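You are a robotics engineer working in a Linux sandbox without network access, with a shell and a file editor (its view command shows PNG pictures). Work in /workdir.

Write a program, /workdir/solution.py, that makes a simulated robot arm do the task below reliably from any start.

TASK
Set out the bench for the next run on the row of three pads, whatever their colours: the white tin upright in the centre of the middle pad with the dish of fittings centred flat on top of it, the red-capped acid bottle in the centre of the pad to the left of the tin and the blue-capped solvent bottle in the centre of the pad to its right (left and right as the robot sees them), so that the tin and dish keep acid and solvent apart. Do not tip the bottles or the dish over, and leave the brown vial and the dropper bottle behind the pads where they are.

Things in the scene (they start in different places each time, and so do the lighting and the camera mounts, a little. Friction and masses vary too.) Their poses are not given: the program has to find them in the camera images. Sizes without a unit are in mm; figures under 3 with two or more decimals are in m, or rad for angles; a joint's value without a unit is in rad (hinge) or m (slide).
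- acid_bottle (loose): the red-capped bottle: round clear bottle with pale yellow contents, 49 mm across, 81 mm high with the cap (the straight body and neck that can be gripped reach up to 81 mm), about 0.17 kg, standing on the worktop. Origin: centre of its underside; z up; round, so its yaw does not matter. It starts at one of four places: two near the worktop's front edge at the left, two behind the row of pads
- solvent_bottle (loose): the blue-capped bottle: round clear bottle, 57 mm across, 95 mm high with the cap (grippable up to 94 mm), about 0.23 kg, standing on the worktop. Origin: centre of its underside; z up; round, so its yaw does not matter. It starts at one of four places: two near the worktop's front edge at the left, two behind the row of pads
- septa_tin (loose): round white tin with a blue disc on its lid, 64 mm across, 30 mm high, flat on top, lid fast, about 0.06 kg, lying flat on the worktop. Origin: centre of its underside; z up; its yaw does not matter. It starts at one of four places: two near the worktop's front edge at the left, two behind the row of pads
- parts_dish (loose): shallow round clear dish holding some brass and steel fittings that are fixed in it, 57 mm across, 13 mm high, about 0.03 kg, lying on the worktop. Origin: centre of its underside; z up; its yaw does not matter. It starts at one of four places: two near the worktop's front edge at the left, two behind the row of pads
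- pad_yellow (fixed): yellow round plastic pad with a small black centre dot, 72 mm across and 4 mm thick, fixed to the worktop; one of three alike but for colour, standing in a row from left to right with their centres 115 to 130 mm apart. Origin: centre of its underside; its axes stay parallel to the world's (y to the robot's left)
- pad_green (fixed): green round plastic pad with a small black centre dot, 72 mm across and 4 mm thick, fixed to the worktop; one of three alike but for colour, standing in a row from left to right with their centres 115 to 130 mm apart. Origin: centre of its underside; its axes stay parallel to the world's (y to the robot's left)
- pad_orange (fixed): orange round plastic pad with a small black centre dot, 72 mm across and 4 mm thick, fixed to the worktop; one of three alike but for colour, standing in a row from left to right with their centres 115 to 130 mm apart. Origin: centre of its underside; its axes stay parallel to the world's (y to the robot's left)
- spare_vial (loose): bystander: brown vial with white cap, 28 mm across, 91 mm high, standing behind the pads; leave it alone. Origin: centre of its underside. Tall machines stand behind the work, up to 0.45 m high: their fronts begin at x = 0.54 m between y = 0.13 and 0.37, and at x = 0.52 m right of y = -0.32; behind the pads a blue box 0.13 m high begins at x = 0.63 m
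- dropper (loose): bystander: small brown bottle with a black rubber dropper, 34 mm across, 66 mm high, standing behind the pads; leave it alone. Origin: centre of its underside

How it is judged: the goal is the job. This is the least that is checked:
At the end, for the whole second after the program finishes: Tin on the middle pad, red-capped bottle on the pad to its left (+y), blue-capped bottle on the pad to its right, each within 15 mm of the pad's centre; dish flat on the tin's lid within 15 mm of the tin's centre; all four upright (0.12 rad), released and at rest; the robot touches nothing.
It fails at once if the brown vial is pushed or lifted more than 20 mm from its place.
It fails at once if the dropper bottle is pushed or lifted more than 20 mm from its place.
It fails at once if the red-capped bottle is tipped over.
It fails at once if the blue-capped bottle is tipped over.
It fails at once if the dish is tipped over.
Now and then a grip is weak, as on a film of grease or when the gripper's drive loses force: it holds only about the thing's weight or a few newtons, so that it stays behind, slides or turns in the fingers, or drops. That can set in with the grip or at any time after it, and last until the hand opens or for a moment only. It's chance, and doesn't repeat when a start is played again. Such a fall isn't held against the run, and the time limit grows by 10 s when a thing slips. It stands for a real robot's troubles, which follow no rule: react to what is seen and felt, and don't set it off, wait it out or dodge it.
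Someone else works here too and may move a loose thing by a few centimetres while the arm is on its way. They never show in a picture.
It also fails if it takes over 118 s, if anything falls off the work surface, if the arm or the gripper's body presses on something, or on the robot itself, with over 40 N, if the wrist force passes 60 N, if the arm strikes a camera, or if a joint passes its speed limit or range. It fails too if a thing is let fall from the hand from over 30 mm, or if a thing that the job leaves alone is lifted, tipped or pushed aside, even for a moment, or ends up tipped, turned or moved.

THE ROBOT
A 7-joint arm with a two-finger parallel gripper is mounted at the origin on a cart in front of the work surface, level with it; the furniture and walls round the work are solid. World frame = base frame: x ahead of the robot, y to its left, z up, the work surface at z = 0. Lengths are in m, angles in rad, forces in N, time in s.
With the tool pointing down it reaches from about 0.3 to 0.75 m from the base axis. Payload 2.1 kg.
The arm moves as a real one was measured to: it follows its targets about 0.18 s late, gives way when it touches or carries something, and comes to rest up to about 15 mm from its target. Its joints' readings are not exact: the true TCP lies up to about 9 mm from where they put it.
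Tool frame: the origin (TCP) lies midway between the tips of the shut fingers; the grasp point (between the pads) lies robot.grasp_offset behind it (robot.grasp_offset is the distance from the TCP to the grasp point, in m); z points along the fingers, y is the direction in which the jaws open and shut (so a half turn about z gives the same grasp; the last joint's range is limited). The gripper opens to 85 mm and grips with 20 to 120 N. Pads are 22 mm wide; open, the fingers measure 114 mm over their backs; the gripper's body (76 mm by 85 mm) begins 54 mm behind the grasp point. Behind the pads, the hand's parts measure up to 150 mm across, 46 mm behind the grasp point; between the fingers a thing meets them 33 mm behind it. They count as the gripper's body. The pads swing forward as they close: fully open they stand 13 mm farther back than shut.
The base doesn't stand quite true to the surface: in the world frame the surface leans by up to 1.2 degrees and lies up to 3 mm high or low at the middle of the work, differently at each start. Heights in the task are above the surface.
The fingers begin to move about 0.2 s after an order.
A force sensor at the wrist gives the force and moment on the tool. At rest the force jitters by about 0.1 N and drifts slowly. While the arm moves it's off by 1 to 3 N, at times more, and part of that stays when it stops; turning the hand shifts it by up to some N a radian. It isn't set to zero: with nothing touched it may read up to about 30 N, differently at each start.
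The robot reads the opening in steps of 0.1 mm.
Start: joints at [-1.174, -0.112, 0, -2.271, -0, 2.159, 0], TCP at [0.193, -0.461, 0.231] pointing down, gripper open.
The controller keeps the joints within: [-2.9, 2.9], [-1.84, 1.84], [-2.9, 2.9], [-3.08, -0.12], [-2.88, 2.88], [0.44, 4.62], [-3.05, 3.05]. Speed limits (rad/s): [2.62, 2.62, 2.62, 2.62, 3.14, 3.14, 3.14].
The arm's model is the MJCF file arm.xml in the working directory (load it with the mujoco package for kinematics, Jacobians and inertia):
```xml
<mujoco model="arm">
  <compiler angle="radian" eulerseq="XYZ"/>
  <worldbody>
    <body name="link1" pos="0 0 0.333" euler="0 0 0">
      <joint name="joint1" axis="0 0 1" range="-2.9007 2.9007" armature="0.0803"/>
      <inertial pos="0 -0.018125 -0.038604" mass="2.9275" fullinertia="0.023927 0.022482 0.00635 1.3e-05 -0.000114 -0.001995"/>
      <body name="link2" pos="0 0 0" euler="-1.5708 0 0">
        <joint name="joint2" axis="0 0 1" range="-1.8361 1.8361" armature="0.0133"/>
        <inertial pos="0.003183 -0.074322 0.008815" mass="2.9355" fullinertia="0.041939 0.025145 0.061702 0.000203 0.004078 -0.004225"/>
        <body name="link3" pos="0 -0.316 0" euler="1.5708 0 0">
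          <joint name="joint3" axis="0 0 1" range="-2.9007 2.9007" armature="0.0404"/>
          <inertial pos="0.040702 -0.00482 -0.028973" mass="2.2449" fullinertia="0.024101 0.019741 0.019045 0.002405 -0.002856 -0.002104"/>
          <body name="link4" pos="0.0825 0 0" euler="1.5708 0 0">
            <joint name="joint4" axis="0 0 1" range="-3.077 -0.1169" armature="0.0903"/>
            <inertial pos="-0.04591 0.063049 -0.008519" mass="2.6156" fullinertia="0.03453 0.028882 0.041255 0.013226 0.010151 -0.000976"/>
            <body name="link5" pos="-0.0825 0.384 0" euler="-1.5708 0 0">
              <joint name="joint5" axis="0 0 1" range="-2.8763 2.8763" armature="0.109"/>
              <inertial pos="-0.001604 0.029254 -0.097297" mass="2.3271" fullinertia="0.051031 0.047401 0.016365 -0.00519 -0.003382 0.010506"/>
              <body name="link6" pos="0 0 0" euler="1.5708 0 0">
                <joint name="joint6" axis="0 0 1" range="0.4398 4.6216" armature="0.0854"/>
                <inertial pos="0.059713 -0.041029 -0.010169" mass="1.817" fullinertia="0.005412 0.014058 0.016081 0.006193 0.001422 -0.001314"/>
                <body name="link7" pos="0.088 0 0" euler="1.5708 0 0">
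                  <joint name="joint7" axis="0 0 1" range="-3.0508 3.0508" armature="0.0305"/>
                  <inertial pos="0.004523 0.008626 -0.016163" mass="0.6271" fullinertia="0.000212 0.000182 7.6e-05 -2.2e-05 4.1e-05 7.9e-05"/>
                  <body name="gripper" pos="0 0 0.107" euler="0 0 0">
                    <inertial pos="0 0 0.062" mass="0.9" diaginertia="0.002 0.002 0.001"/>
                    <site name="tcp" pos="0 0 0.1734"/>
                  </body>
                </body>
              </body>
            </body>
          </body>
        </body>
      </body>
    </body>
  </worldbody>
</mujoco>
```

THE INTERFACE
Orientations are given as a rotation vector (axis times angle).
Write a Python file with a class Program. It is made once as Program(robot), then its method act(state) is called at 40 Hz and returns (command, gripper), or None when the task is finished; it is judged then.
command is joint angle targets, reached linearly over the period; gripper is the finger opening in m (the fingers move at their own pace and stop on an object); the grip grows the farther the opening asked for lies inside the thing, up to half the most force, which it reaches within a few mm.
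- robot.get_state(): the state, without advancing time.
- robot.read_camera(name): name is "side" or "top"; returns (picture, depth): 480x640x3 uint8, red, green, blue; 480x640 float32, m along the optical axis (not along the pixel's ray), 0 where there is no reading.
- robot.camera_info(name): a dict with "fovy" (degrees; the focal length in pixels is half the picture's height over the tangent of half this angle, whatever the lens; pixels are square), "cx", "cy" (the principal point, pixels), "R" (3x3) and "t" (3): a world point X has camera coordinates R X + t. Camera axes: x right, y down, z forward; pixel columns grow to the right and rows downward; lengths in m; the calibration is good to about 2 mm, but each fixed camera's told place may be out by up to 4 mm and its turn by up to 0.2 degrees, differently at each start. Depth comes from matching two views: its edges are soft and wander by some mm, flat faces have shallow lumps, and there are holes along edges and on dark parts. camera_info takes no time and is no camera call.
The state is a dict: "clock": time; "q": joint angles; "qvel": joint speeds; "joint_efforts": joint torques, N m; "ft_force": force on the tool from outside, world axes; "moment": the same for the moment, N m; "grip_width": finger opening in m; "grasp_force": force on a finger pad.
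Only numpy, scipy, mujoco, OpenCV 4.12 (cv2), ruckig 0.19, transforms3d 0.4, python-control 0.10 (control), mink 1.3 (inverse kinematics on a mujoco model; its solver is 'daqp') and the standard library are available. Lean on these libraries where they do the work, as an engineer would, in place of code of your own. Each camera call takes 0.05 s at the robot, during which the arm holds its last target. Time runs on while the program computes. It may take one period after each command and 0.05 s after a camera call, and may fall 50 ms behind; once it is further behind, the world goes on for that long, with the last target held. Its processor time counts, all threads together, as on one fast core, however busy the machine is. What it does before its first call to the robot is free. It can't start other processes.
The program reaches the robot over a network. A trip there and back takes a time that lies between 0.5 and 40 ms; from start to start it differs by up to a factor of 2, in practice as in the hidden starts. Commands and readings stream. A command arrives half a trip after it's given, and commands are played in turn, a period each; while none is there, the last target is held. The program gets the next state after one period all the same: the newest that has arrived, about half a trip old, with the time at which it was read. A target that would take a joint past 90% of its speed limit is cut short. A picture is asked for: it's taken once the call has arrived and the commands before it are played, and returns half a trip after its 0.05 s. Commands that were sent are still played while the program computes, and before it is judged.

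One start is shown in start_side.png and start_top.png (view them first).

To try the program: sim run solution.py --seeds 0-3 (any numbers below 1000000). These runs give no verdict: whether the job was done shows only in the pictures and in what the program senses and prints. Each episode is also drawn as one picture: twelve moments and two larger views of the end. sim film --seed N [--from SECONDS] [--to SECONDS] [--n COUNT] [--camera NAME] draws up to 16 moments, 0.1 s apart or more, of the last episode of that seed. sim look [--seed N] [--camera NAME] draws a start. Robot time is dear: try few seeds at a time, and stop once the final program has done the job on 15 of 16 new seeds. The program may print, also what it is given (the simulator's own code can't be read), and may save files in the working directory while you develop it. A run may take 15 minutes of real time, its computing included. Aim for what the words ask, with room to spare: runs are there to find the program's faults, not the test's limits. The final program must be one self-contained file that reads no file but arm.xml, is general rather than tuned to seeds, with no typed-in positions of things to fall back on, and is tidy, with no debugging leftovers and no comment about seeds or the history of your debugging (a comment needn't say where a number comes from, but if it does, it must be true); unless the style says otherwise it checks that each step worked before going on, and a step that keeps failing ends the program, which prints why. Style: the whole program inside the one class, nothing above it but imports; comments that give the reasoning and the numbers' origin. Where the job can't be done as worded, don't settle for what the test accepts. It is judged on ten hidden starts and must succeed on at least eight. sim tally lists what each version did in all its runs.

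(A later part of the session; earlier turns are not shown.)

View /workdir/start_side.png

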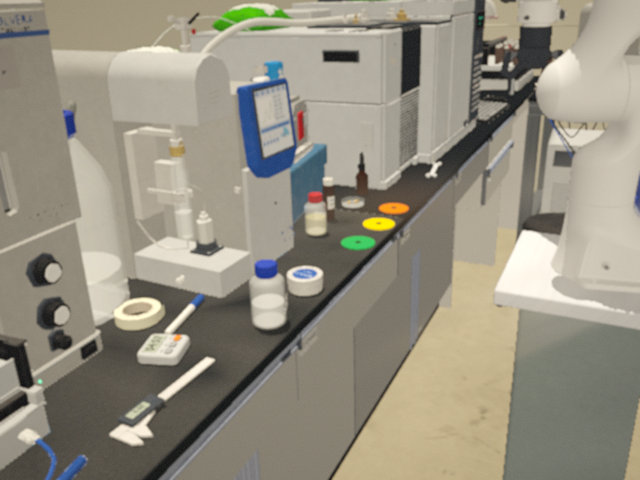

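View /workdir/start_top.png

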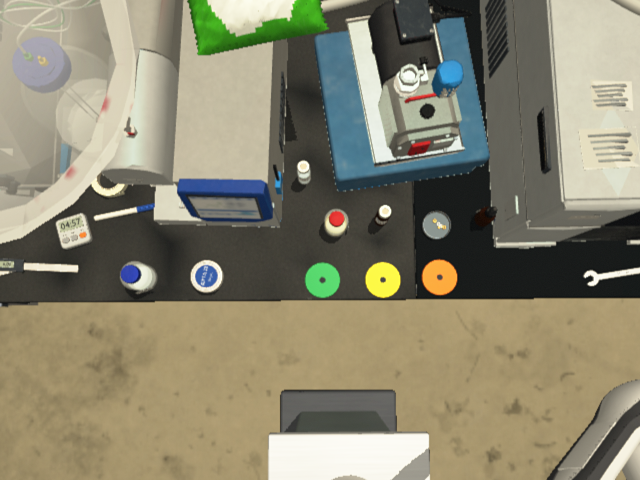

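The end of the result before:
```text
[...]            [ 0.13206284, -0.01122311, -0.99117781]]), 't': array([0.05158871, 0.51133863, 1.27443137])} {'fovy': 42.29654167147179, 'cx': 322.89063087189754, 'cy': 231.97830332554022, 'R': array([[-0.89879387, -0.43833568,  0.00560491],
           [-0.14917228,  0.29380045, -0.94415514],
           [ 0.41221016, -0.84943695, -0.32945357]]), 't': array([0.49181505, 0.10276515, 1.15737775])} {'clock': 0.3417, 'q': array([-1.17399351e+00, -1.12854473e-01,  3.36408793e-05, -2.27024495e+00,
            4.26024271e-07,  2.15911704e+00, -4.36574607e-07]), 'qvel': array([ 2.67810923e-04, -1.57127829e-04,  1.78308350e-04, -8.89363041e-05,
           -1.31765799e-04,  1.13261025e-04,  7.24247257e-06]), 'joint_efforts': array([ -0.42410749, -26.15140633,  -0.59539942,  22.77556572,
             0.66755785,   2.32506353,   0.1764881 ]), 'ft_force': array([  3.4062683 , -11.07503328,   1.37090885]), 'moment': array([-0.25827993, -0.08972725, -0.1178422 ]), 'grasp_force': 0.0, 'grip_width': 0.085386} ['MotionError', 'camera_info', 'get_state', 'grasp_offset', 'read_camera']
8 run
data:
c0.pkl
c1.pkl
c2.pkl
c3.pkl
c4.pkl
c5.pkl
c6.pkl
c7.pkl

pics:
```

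```bash
cd /workdir; cat > v.py <<'E'
import pickle,numpy as np,cv2
T=[];S=[]
for i in range(8):
    d=pickle.load(open(f'data/c{i}.pkl','rb'))
    T.append(cv2.resize(d['top'][0][0][140:320,80:540],None,fx=2,fy=2,interpolation=cv2.INTER_CUBIC))
    S.append(cv2.resize(d['side'][0][0][130:350,220:450],None,fx=2,fy=2,interpolation=cv2.INTER_CUBIC))
    for c in('top','side'):
        I=d[c+'_info'];print(c,-I['R'].T@I['t'])
cv2.imwrite('pics/t.png',np.vstack([np.hstack(T[i:i+2]) for i in range(0,8,2)])[...,::-1])
cv2.imwrite('pics/s.png',np.vstack([np.hstack(S[i:i+4]) for i in range(0,8,4)])[...,::-1])
E
python3 v.py; python3 -c "import matplotlib"
```

View /workdir/pics/t.png

View /workdir/pics/s.png

```text
top [0.37211004 0.0711165  1.33687712]
side [0.00812034 1.2019938  0.4983981 ]
top [0.32312622 0.05474295 1.3501548 ]
side [-0.02744033  1.18906343  0.4754995 ]
top [0.32972344 0.04421023 1.35954363]
side [0.00271697 1.18833587 0.49912043]
top [0.34820582 0.06618273 1.34005937]
side [-0.01744099  1.19093919  0.48364984]
top [0.32607121 0.0453123  1.36031258]
side [0.01215789 1.18311956 0.49457075]
top [0.35366241 0.04473277 1.36560161]
side [-0.00682456  1.1875805   0.50478275]
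top [0.36744392 0.07285751 1.33667266]
side [-0.00514567  1.20515779  0.49687791]
top [0.33934498 0.05802769 1.33033142]
side [-0.01971281  1.16850706  0.4755719 ]
```

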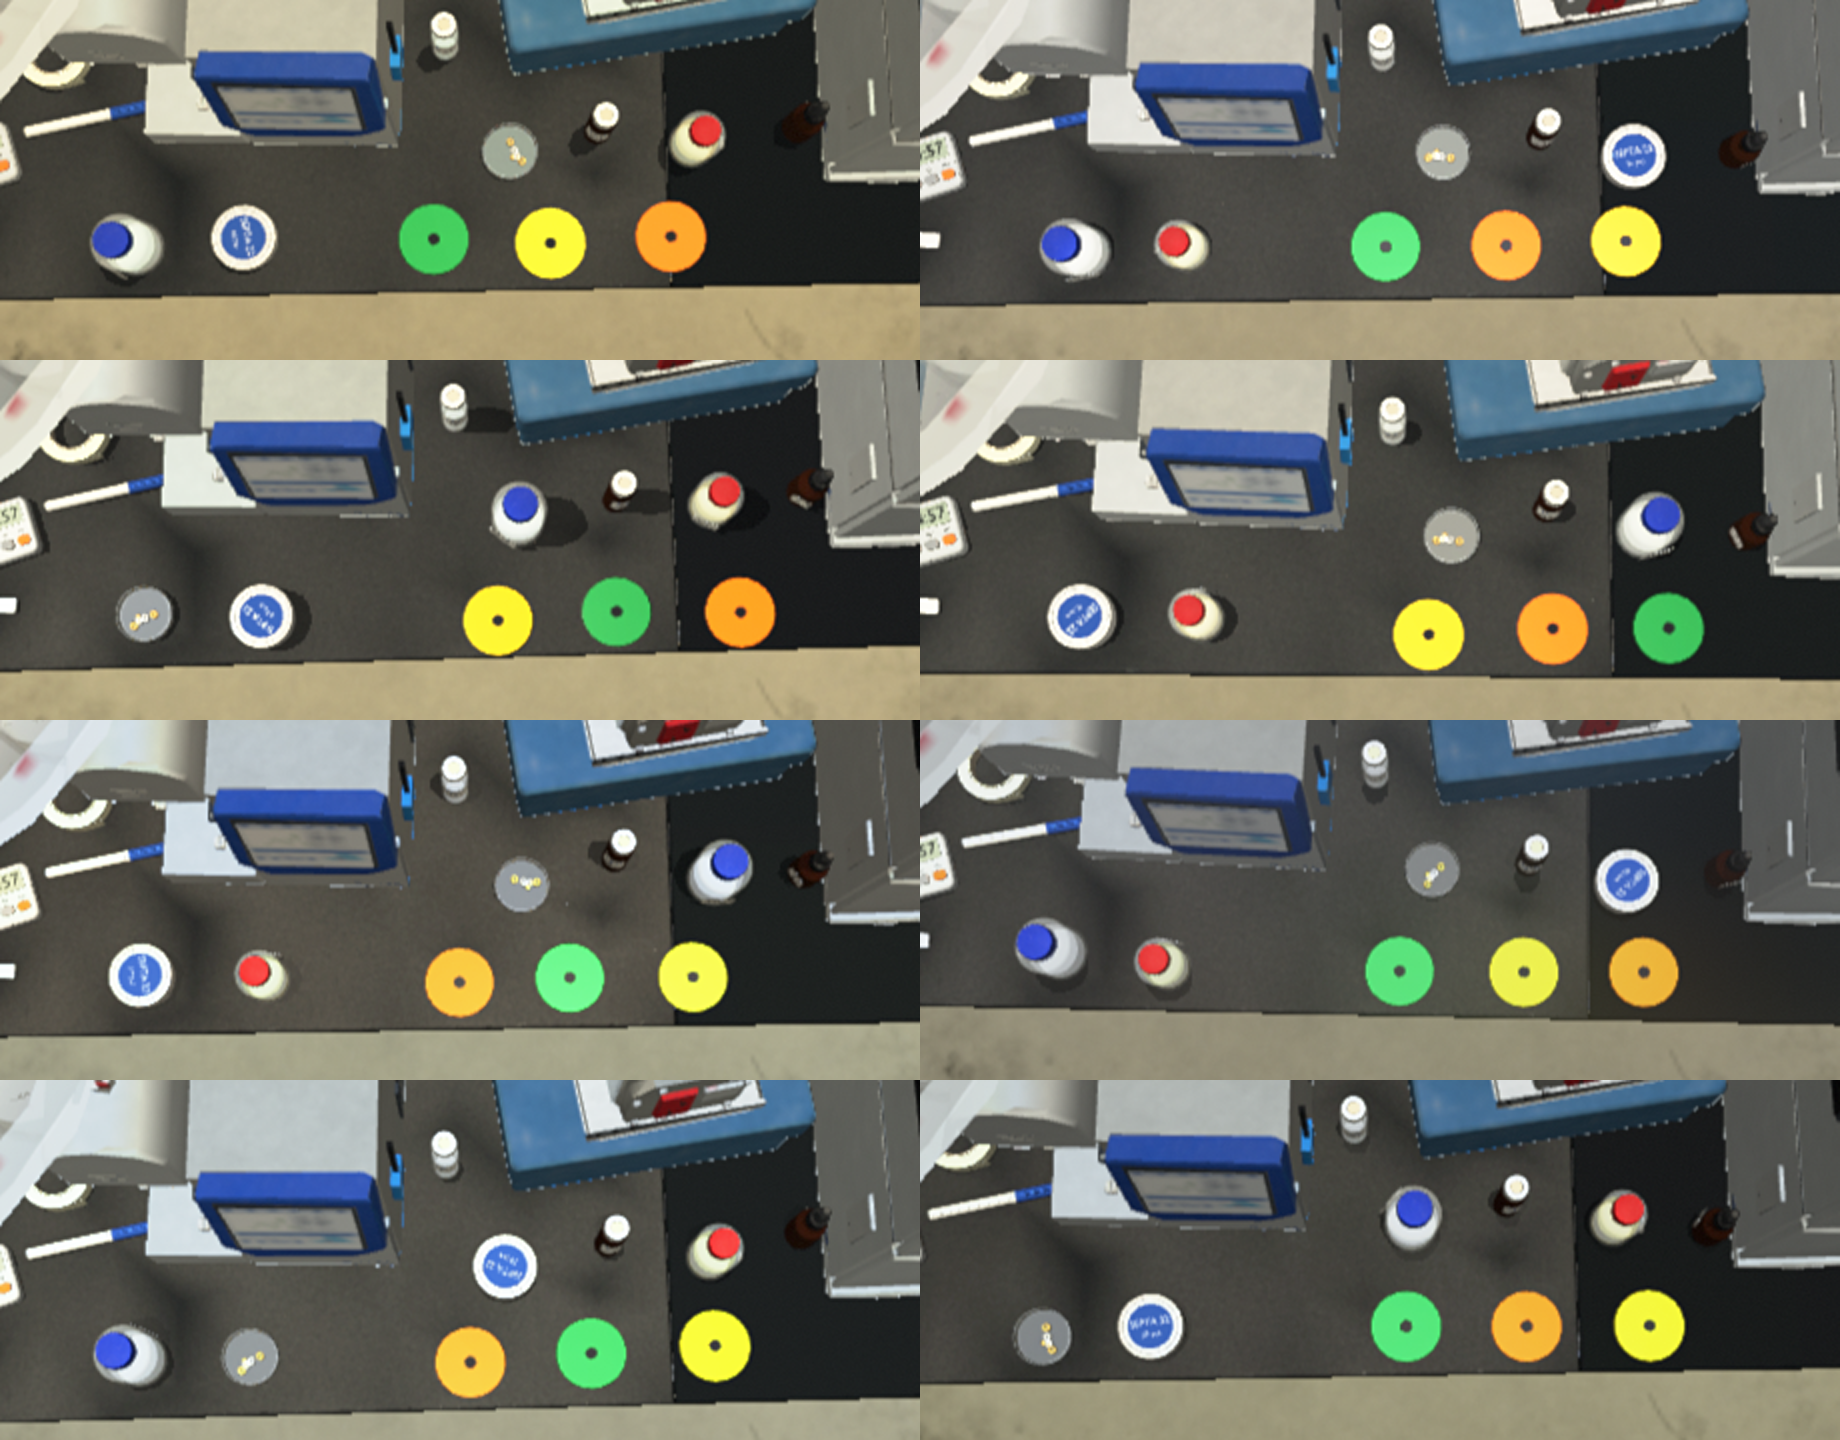

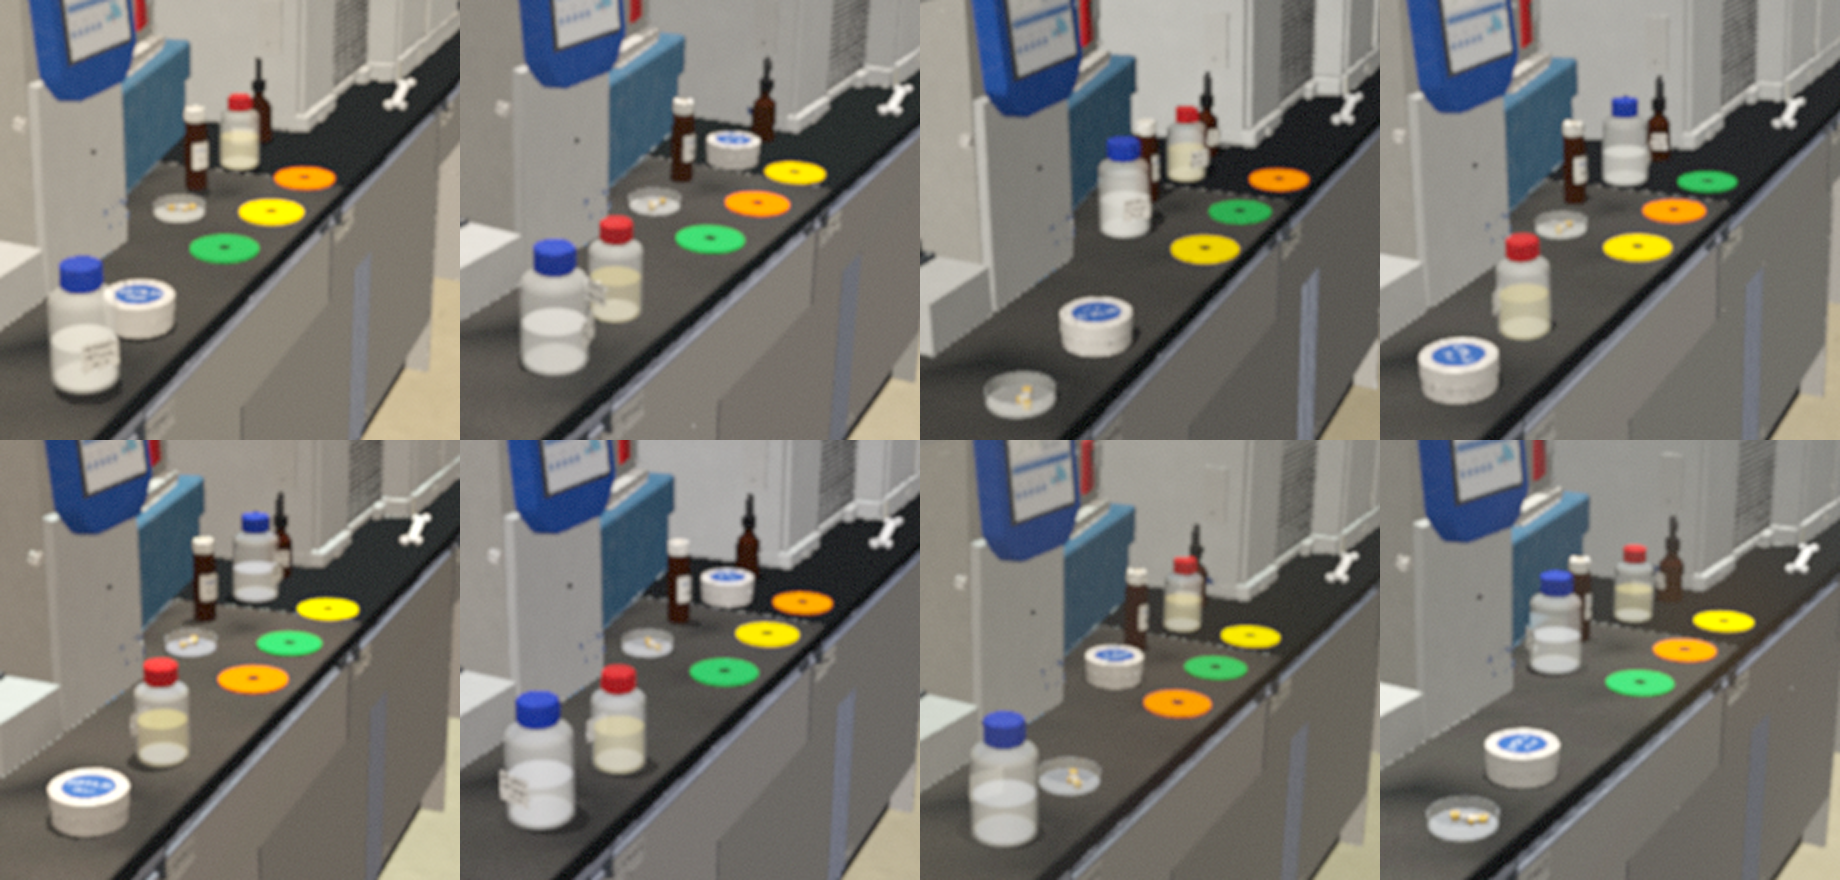

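```bash
cd /workdir; cat > v2.py <<'E'
import pickle,numpy as np,cv2
import matplotlib; matplotlib.use('Agg'); import matplotlib.pyplot as plt
def cloud(dep,I):
    f=240/np.tan(np.radians(I['fovy'])/2)
    v,u=np.mgrid[:480,:640]
    P=np.dstack([(u-I['cx'])/f*dep,(v-I['cy'])/f*dep,dep])
    P=(P-I['t'])@I['R']; P[dep==0]=np.nan; return P
if __name__=='__main__':
  fig,ax=plt.subplots(3,2,figsize=(20,15))
  for k,i in enumerate((0,2)):
    d=pickle.load(open(f'data/c{i}.pkl','rb'))
    P=cloud(d['top'][0][1],d['top_info'])
    ax[0,k].imshow(P[140:320,80:540,2],vmin=-.015,vmax=.035,cmap='turbo')
    Q=P.reshape(-1,3); Q=Q[(Q[:,2]>-.03)&(Q[:,0]>.3)]
    s=ax[1,k].scatter(-Q[:,1],Q[:,0],c=Q[:,2],s=2,vmin=0,vmax=.45,cmap='turbo');ax[1,k].set_xlim(-.6,.5);ax[1,k].set_ylim(.3,.8);ax[1,k].set_aspect(1);ax[1,k].grid();plt.colorbar(s,shrink=.5)
    S=cloud(d['side'][0][1],d['side_info']).reshape(-1,3);S=S[(S[:,2]>-.03)&(S[:,0]>.3)]
    S=S[np.argsort(S[:,2])]
    ax[2,k].scatter(-S[:,1],S[:,0],c=S[:,2],s=2,vmin=0,vmax=.45,cmap='turbo');ax[2,k].set_xlim(-.6,.5);ax[2,k].set_ylim(.3,.8);ax[2,k].set_aspect(1);ax[2,k].grid()
    print(np.nanstd((d['top'][0][1]-d['top'][1][1])[240:290,240:300]),np.std(d['top'][0][0].astype(float)-d['top'][1][0]))
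  plt.tight_layout();plt.savefig('pics/d.png',dpi=90)
E
python3 v2.py
```

View /workdir/pics/d.png

```text
0.36761606 0.7719738120886858
0.2510403 0.7556249692577363
```

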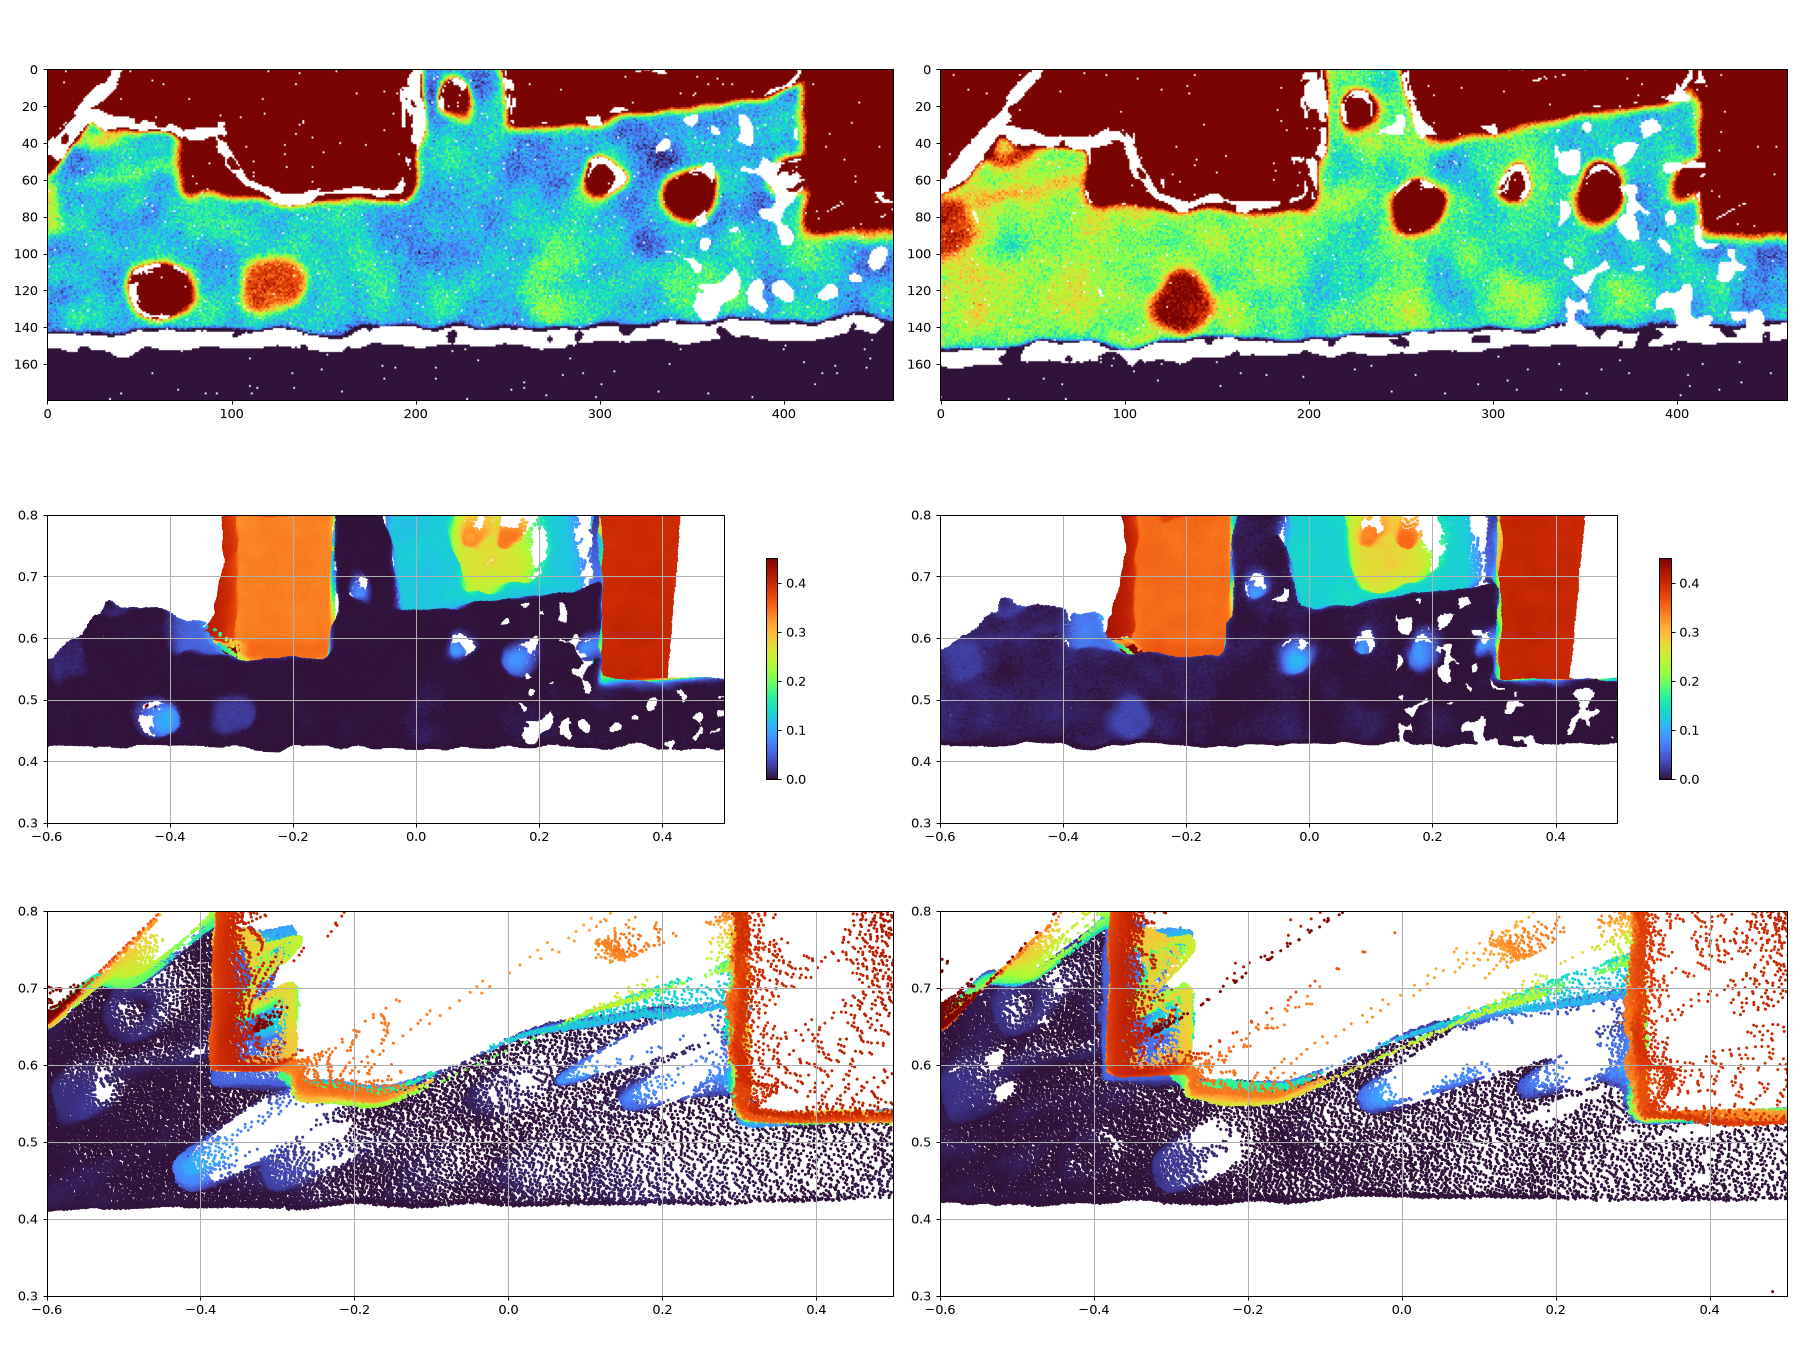

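```bash
cd /workdir; cat > ex.py <<'E'
import numpy as np, pickle, os, mujoco
from scipy.spatial.transform import Rotation as Ro
class Program:
    def __init__(s, robot):
        s.m=mujoco.MjModel.from_xml_path('arm.xml'); s.d=mujoco.MjData(s.m)
        s.r=robot; s.g=s.run(); s.log=[]; s.pics=[]; s.w=.085
    def fk(s,q):
        s.d.qpos[:]=q; mujoco.mj_kinematics(s.m,s.d); mujoco.mj_comPos(s.m,s.d)
        return s.d.site_xpos[0].copy(), s.d.site_xmat[0].reshape(3,3).copy()
    def ik(s,p,yaw,q):
        R=np.array([[np.cos(yaw),np.sin(yaw),0],[np.sin(yaw),-np.cos(yaw),0],[0,0,-1]]); q=q.copy()
        J=np.zeros((6,7)); k=[0,1,3,4,5,6]
        for _ in range(5):
            x,M=s.fk(q); mujoco.mj_jacSite(s.m,s.d,J[:3],J[3:],0)
            q[k]+=np.linalg.solve(J[:,k],np.r_[p-x,Ro.from_matrix(R@M.T).as_rotvec()])
        return q
    def move(s,p,T):
        a=s.p.copy(); p=np.array(p); n=int(T*40)
        for i in range(1,n+1):
            u=i/n; u=u**3*(10-15*u+6*u*u); s.p=a+(p-a)*u; s.q=s.ik(s.p[:3],s.p[3],s.q); yield
    def wait(s,T):
        for i in range(int(T*40)): yield
    def snap(s):
        s.pics.append(dict(top=s.r.read_camera('top'),side=s.r.read_camera('side'),st=s.st,p=s.p,fk=s.fk(s.st['q'])))
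        print(s.p,np.round((s.fk(s.st['q'])[0]-s.p[:3])*1e3,1),np.round((s.st['q']-s.q)*1e3,1))
    def run(s):
        s.q=s.st['q'].copy(); x,M=s.fk(s.q); s.p=np.r_[x,np.arctan2(M[1,0],M[0,0])]
        s.snap()
        for p,T,w in [([.42,-.16,.2,-np.pi/2],2,.085),([.465,-.04,.06,-np.pi/2],1.5,.085),([.465,-.04,.06,-np.pi/2],.5,0),([.465,-.04,.06,0],1.5,0),([.465,-.04,.14,0],1,.085),([.56,.02,.14,-np.pi/2],1.5,.085),([.56,-.17,.14,-np.pi/2],1.5,.085),([.45,0,.14,0],1.5,.085),([.46,.29,.14,0],2,.085),([.46,.42,.14,0],1.5,.085),([.46,.42,.14,np.pi/2],1.5,.085)]:
            s.w=w
            yield from s.move(p,T); yield from s.wait(.8); s.snap()
        pickle.dump(dict(log=s.log,pics=s.pics,top=s.r.camera_info('top'),side=s.r.camera_info('side')),open('data/e%d.pkl'%len([f for f in os.listdir('data') if f[0]=='e']),'wb'))
    def act(s,st):
        s.st=st
        try: next(s.g)
        except StopIteration: return None
        s.log.append((st,s.q.copy(),s.p.copy(),s.fk(st['q'])[0]))
        return s.q,s.w
E
sim run ex.py --seeds 1; ls pics
cat > v3.py <<'E'
import pickle,numpy as np,cv2
import matplotlib; matplotlib.use('Agg'); import matplotlib.pyplot as plt
d=pickle.load(open('data/e0.pkl','rb'))
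def pr(I,X):
    f=240/np.tan(np.radians(I['fovy'])/2);c=I['R']@X+I['t'];return int(round(c[0]/c[2]*f+I['cx'])),int(round(c[1]/c[2]*f+I['cy']))
for c in('top','side'):
    L=[]
    for p in d['pics']:
        im=p[c][0].copy();cv2.circle(im,pr(d[c],p['fk'][0]),2,(255,0,255),-1);L.append(im[60:420,60:540] if c=='top' else im[:360,100:580])
    cv2.imwrite(f'pics/{c}.png',np.vstack([np.hstack(L[i:i+4]) for i in range(0,12,4)])[...,::-1])
t=[l[0]['clock'] for l in d['log']];P=np.array([l[2][:3] for l in d['log']]);X=np.array([l[3] for l in d['log']])
fig,ax=plt.subplots(4,figsize=(18,12));ax[0].plot(t,P);ax[0].plot(t,X,'--');ax[1].plot(t[7:],(X[7:]-P[:-7])*1e3);F=np.array([l[0]['ft_force'] for l in d['log']]);ax[2].plot(t,F-F[0]);ax[3].plot(t,[l[0]['grip_width'] for l in d['log']])
[a.grid() for a in ax];plt.tight_layout();plt.savefig('pics/l.png',dpi=90)
E
python3 v3.py
```

View /workdir/pics/top.png

View /workdir/pics/side.png

View /workdir/pics/l.png

```text
seed 1: ran (27.62 s, 0.12 s of it while the program computed)
  peaks (forces smoothed over 0.04 s; joint_speed as a share of its limit): {'wrist_N': 1.14, 'joint_speed': 0.6}
  printed:
    [ 0.19337037 -0.46146859  0.2321884  -1.17399818] [0. 0. 0.] [0. 0. 0. 0. 0. 0. 0.]
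    [ 0.42       -0.16        0.2        -1.57079633] [-6.6  1.1  1.6] [-15.4 -19.8  13.9 -14.7   0.   -8.5 -15.3]
    [ 0.465      -0.04        0.06       -1.57079633] [-7.4 -0.1  1.4] [-14.6 -17.5  12.4 -17.8   0.   -6.8 -15.2]
    [ 0.465      -0.04        0.06       -1.57079633] [-7.4 -0.1  1.4] [-14.6 -17.5  12.4 -17.8   0.   -6.7 -15.2]
    [ 0.465 -0.04   0.06   0.   ] [-6.3  2.7  1.7] [ -8.5 -17.5  12.4 -17.7   0.   -3.7  30.8]
    [ 0.465 -0.04   0.14   0.   ] [ 1.   1.6 -1.5] [-8.5 -0.9 12.4 -9.2  0.  19.3 30.6]
    [ 0.56        0.02        0.14       -1.57079633] [-5.3 -0.7  1.2] [-13.5 -22.4  12.  -31.    0.   19.7 -15.2]
    [ 0.56       -0.17        0.14       -1.57079633] [-5.1  2.9  1.7] [ 11.5 -24.5  -8.9 -33.7   0.   20.7  30.1]
    [0.45 0.   0.14 0.  ] [ 4.7  1.2 -0.8] [ -6.2  22.1   9.2  26.5   0.  -16.9  30.3]
    [0.46 0.29 0.14 0.  ] [-2.9 -3.8  1.5] [-12.5 -22.3   9.1 -30.1   0.   21.9 -16.3]
    [0.46 0.42 0.14 0.  ] [-2.7 -4.7  1.8] [-12.1 -24.2   9.1 -34.9   0.   22.5 -16.3]
    [0.46       0.42       0.14       1.57079633] [-3.8 -3.2  2. ] [ -9.1 -24.2   9.1 -34.4   0.   22.5  28.2]
seed 1 drawn, picture: /workdir/pics/film_9_1.png
1 run
d.png
film_9_1.png
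s.png
t.png
```

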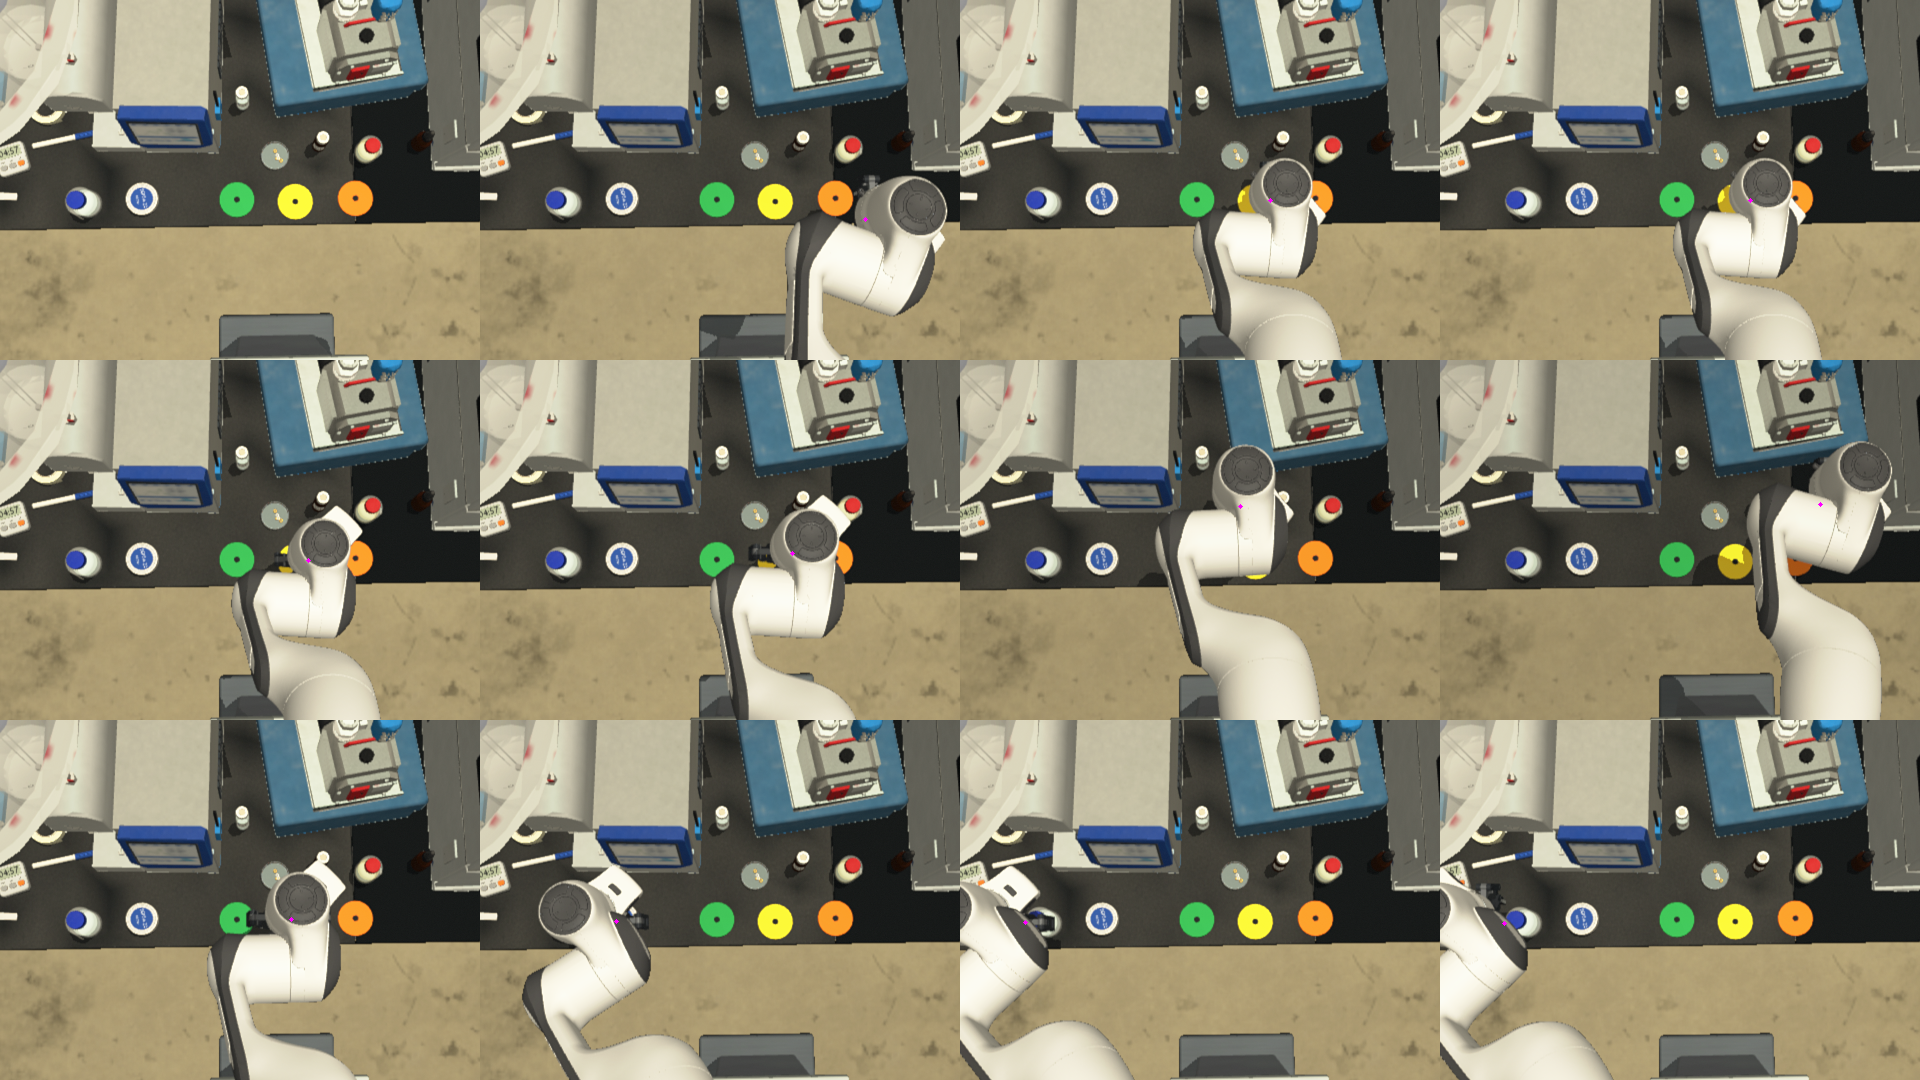

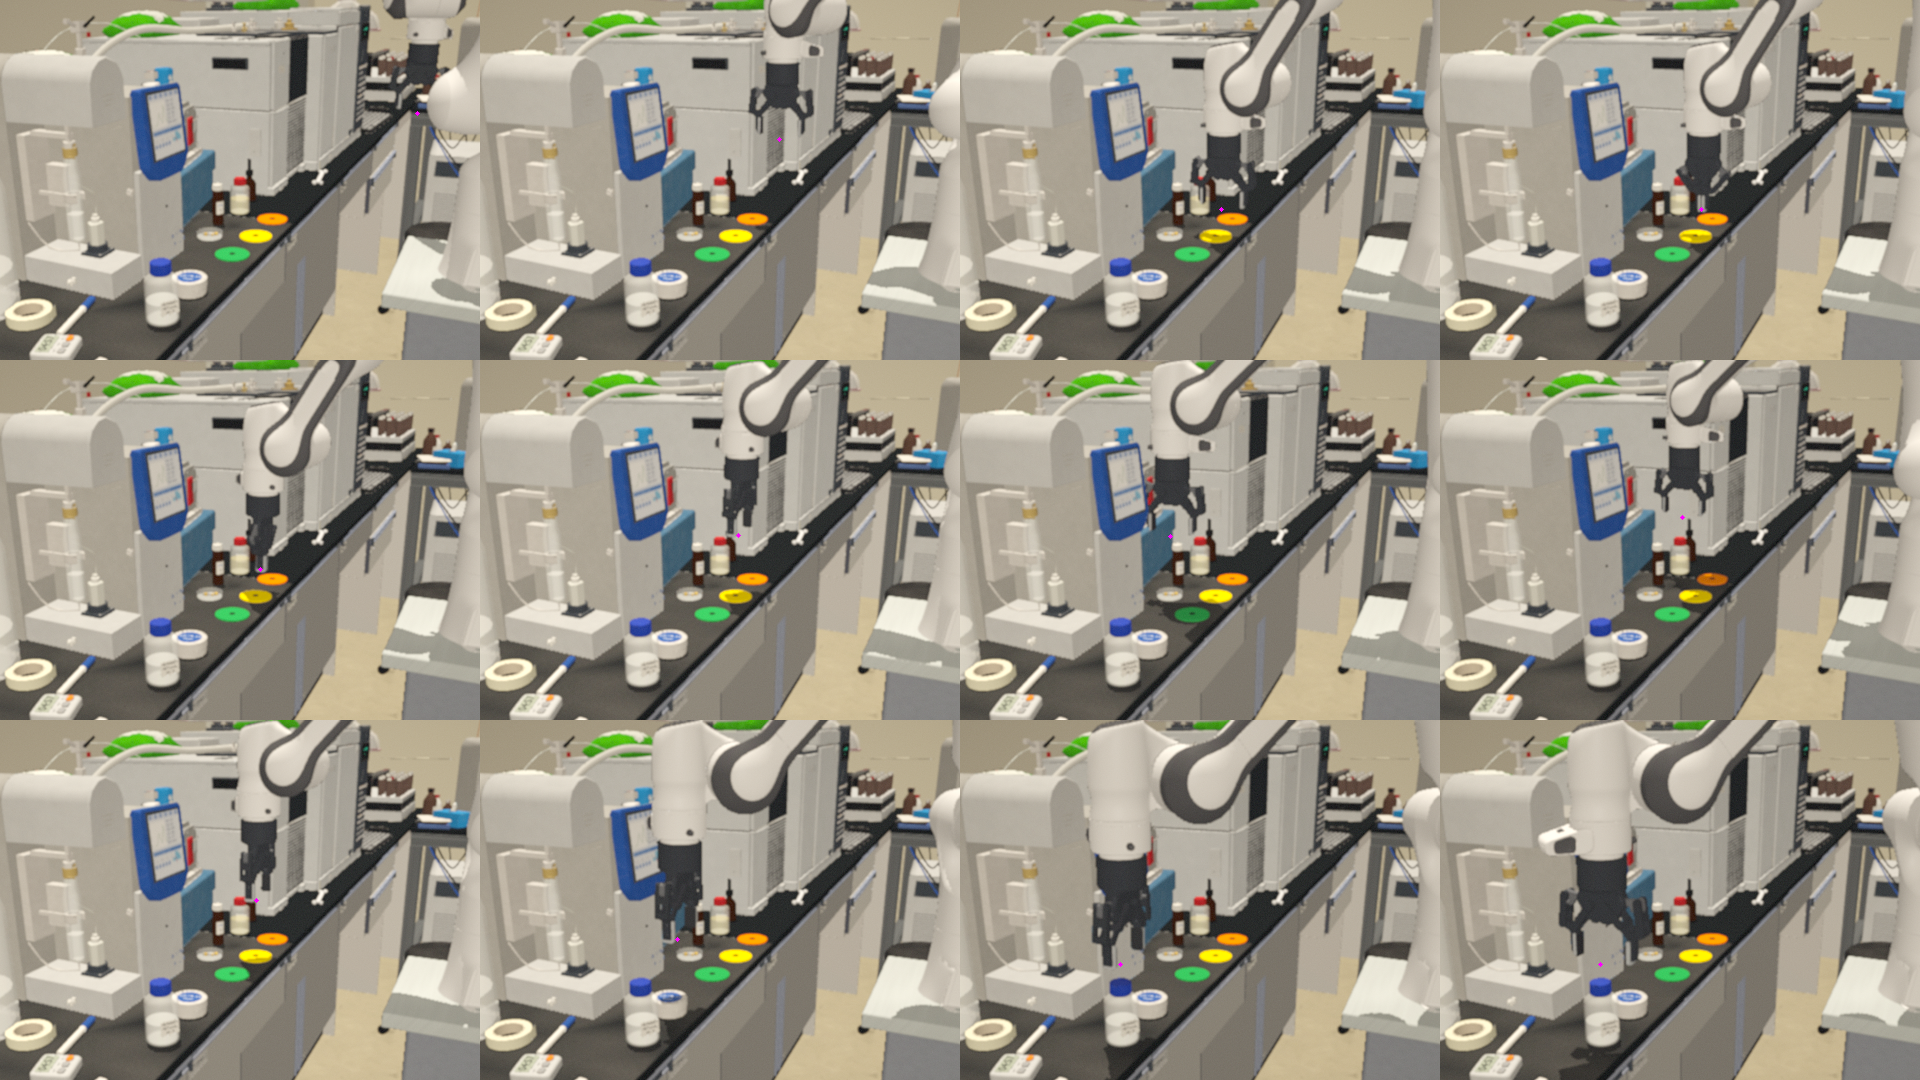

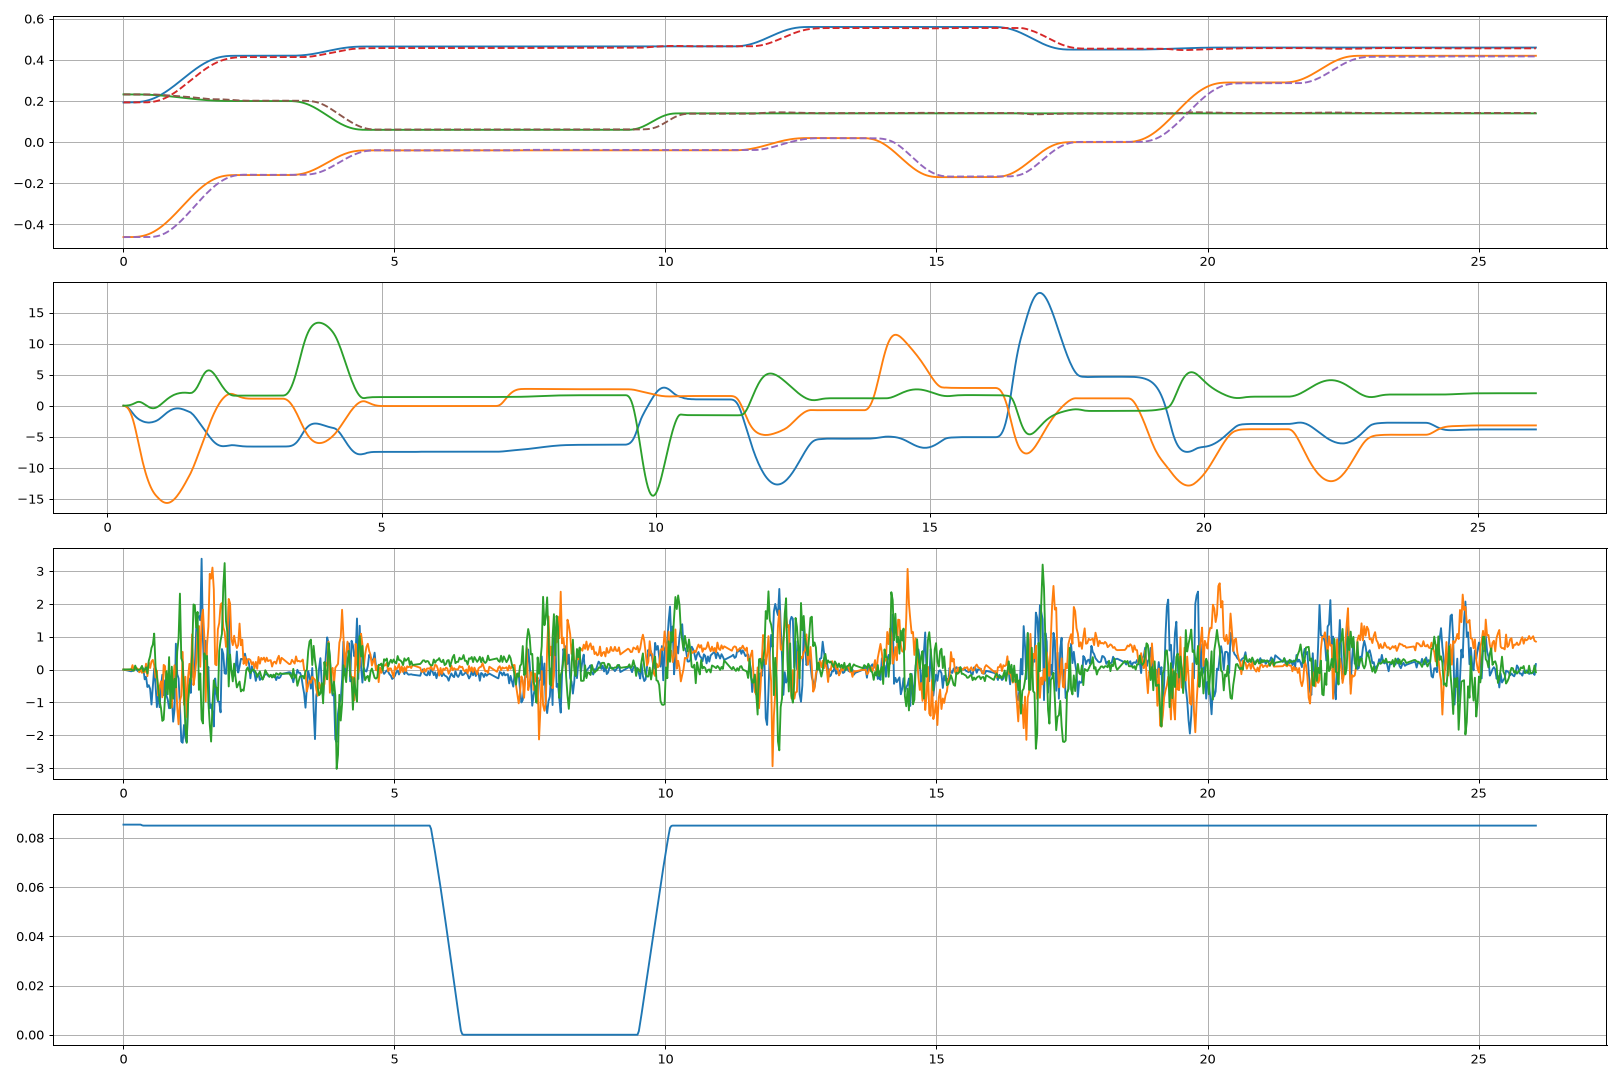

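```bash
cd /workdir; cat > fit.py <<'E'
import pickle,numpy as np,mujoco
from scipy.optimize import least_squares
import matplotlib; matplotlib.use('Agg'); import matplotlib.pyplot as plt
np.set_printoptions(precision=3,suppress=True,linewidth=150)
d=pickle.load(open('data/e0.pkl','rb'));L=d['log']
m=mujoco.MjModel.from_xml_path('arm.xml');D=mujoco.MjData(m)
t=np.array([l[0]['clock'] for l in L]);q=np.array([l[0]['q'] for l in L]);v=np.array([l[0]['qvel'] for l in L]);tau=np.array([l[0]['joint_efforts'] for l in L]);qd=np.array([l[1] for l in L])
Js=[];G=[]
for a in q:
    D.qpos[:]=a;mujoco.mj_forward(m,D);J=np.zeros((6,7));mujoco.mj_jac(m,D,J[:3],J[3:],D.body('gripper').xpos,m.body('gripper').id);Js.append(J);G.append(D.qfrc_bias.copy())
Js=np.array(Js);G=np.array(G)
fig,ax=plt.subplots(7,2,figsize=(20,14))
e=np.array([np.interp(t-.22,t,qd[:,j]) for j in range(7)]).T-q
K=np.diag([40,30,50,25,35,25,10.])+np.einsum('nij,i,nik->njk',Js,np.array([400,400,400,15,15,15.]),Js)
Ke=np.einsum('nij,nj->ni',K,e)
for j in range(7):
    ax[j,0].plot(t,tau[:,j]-G[:,j],t,Ke[:,j],t,v[:,j]*3);ax[j,0].grid()
    ax[j,1].plot(v[:,j],Ke[:,j],'.');ax[j,1].grid()
plt.tight_layout();plt.savefig('pics/l.png',dpi=85)
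E
python3 fit.py
```

View /workdir/pics/l.png

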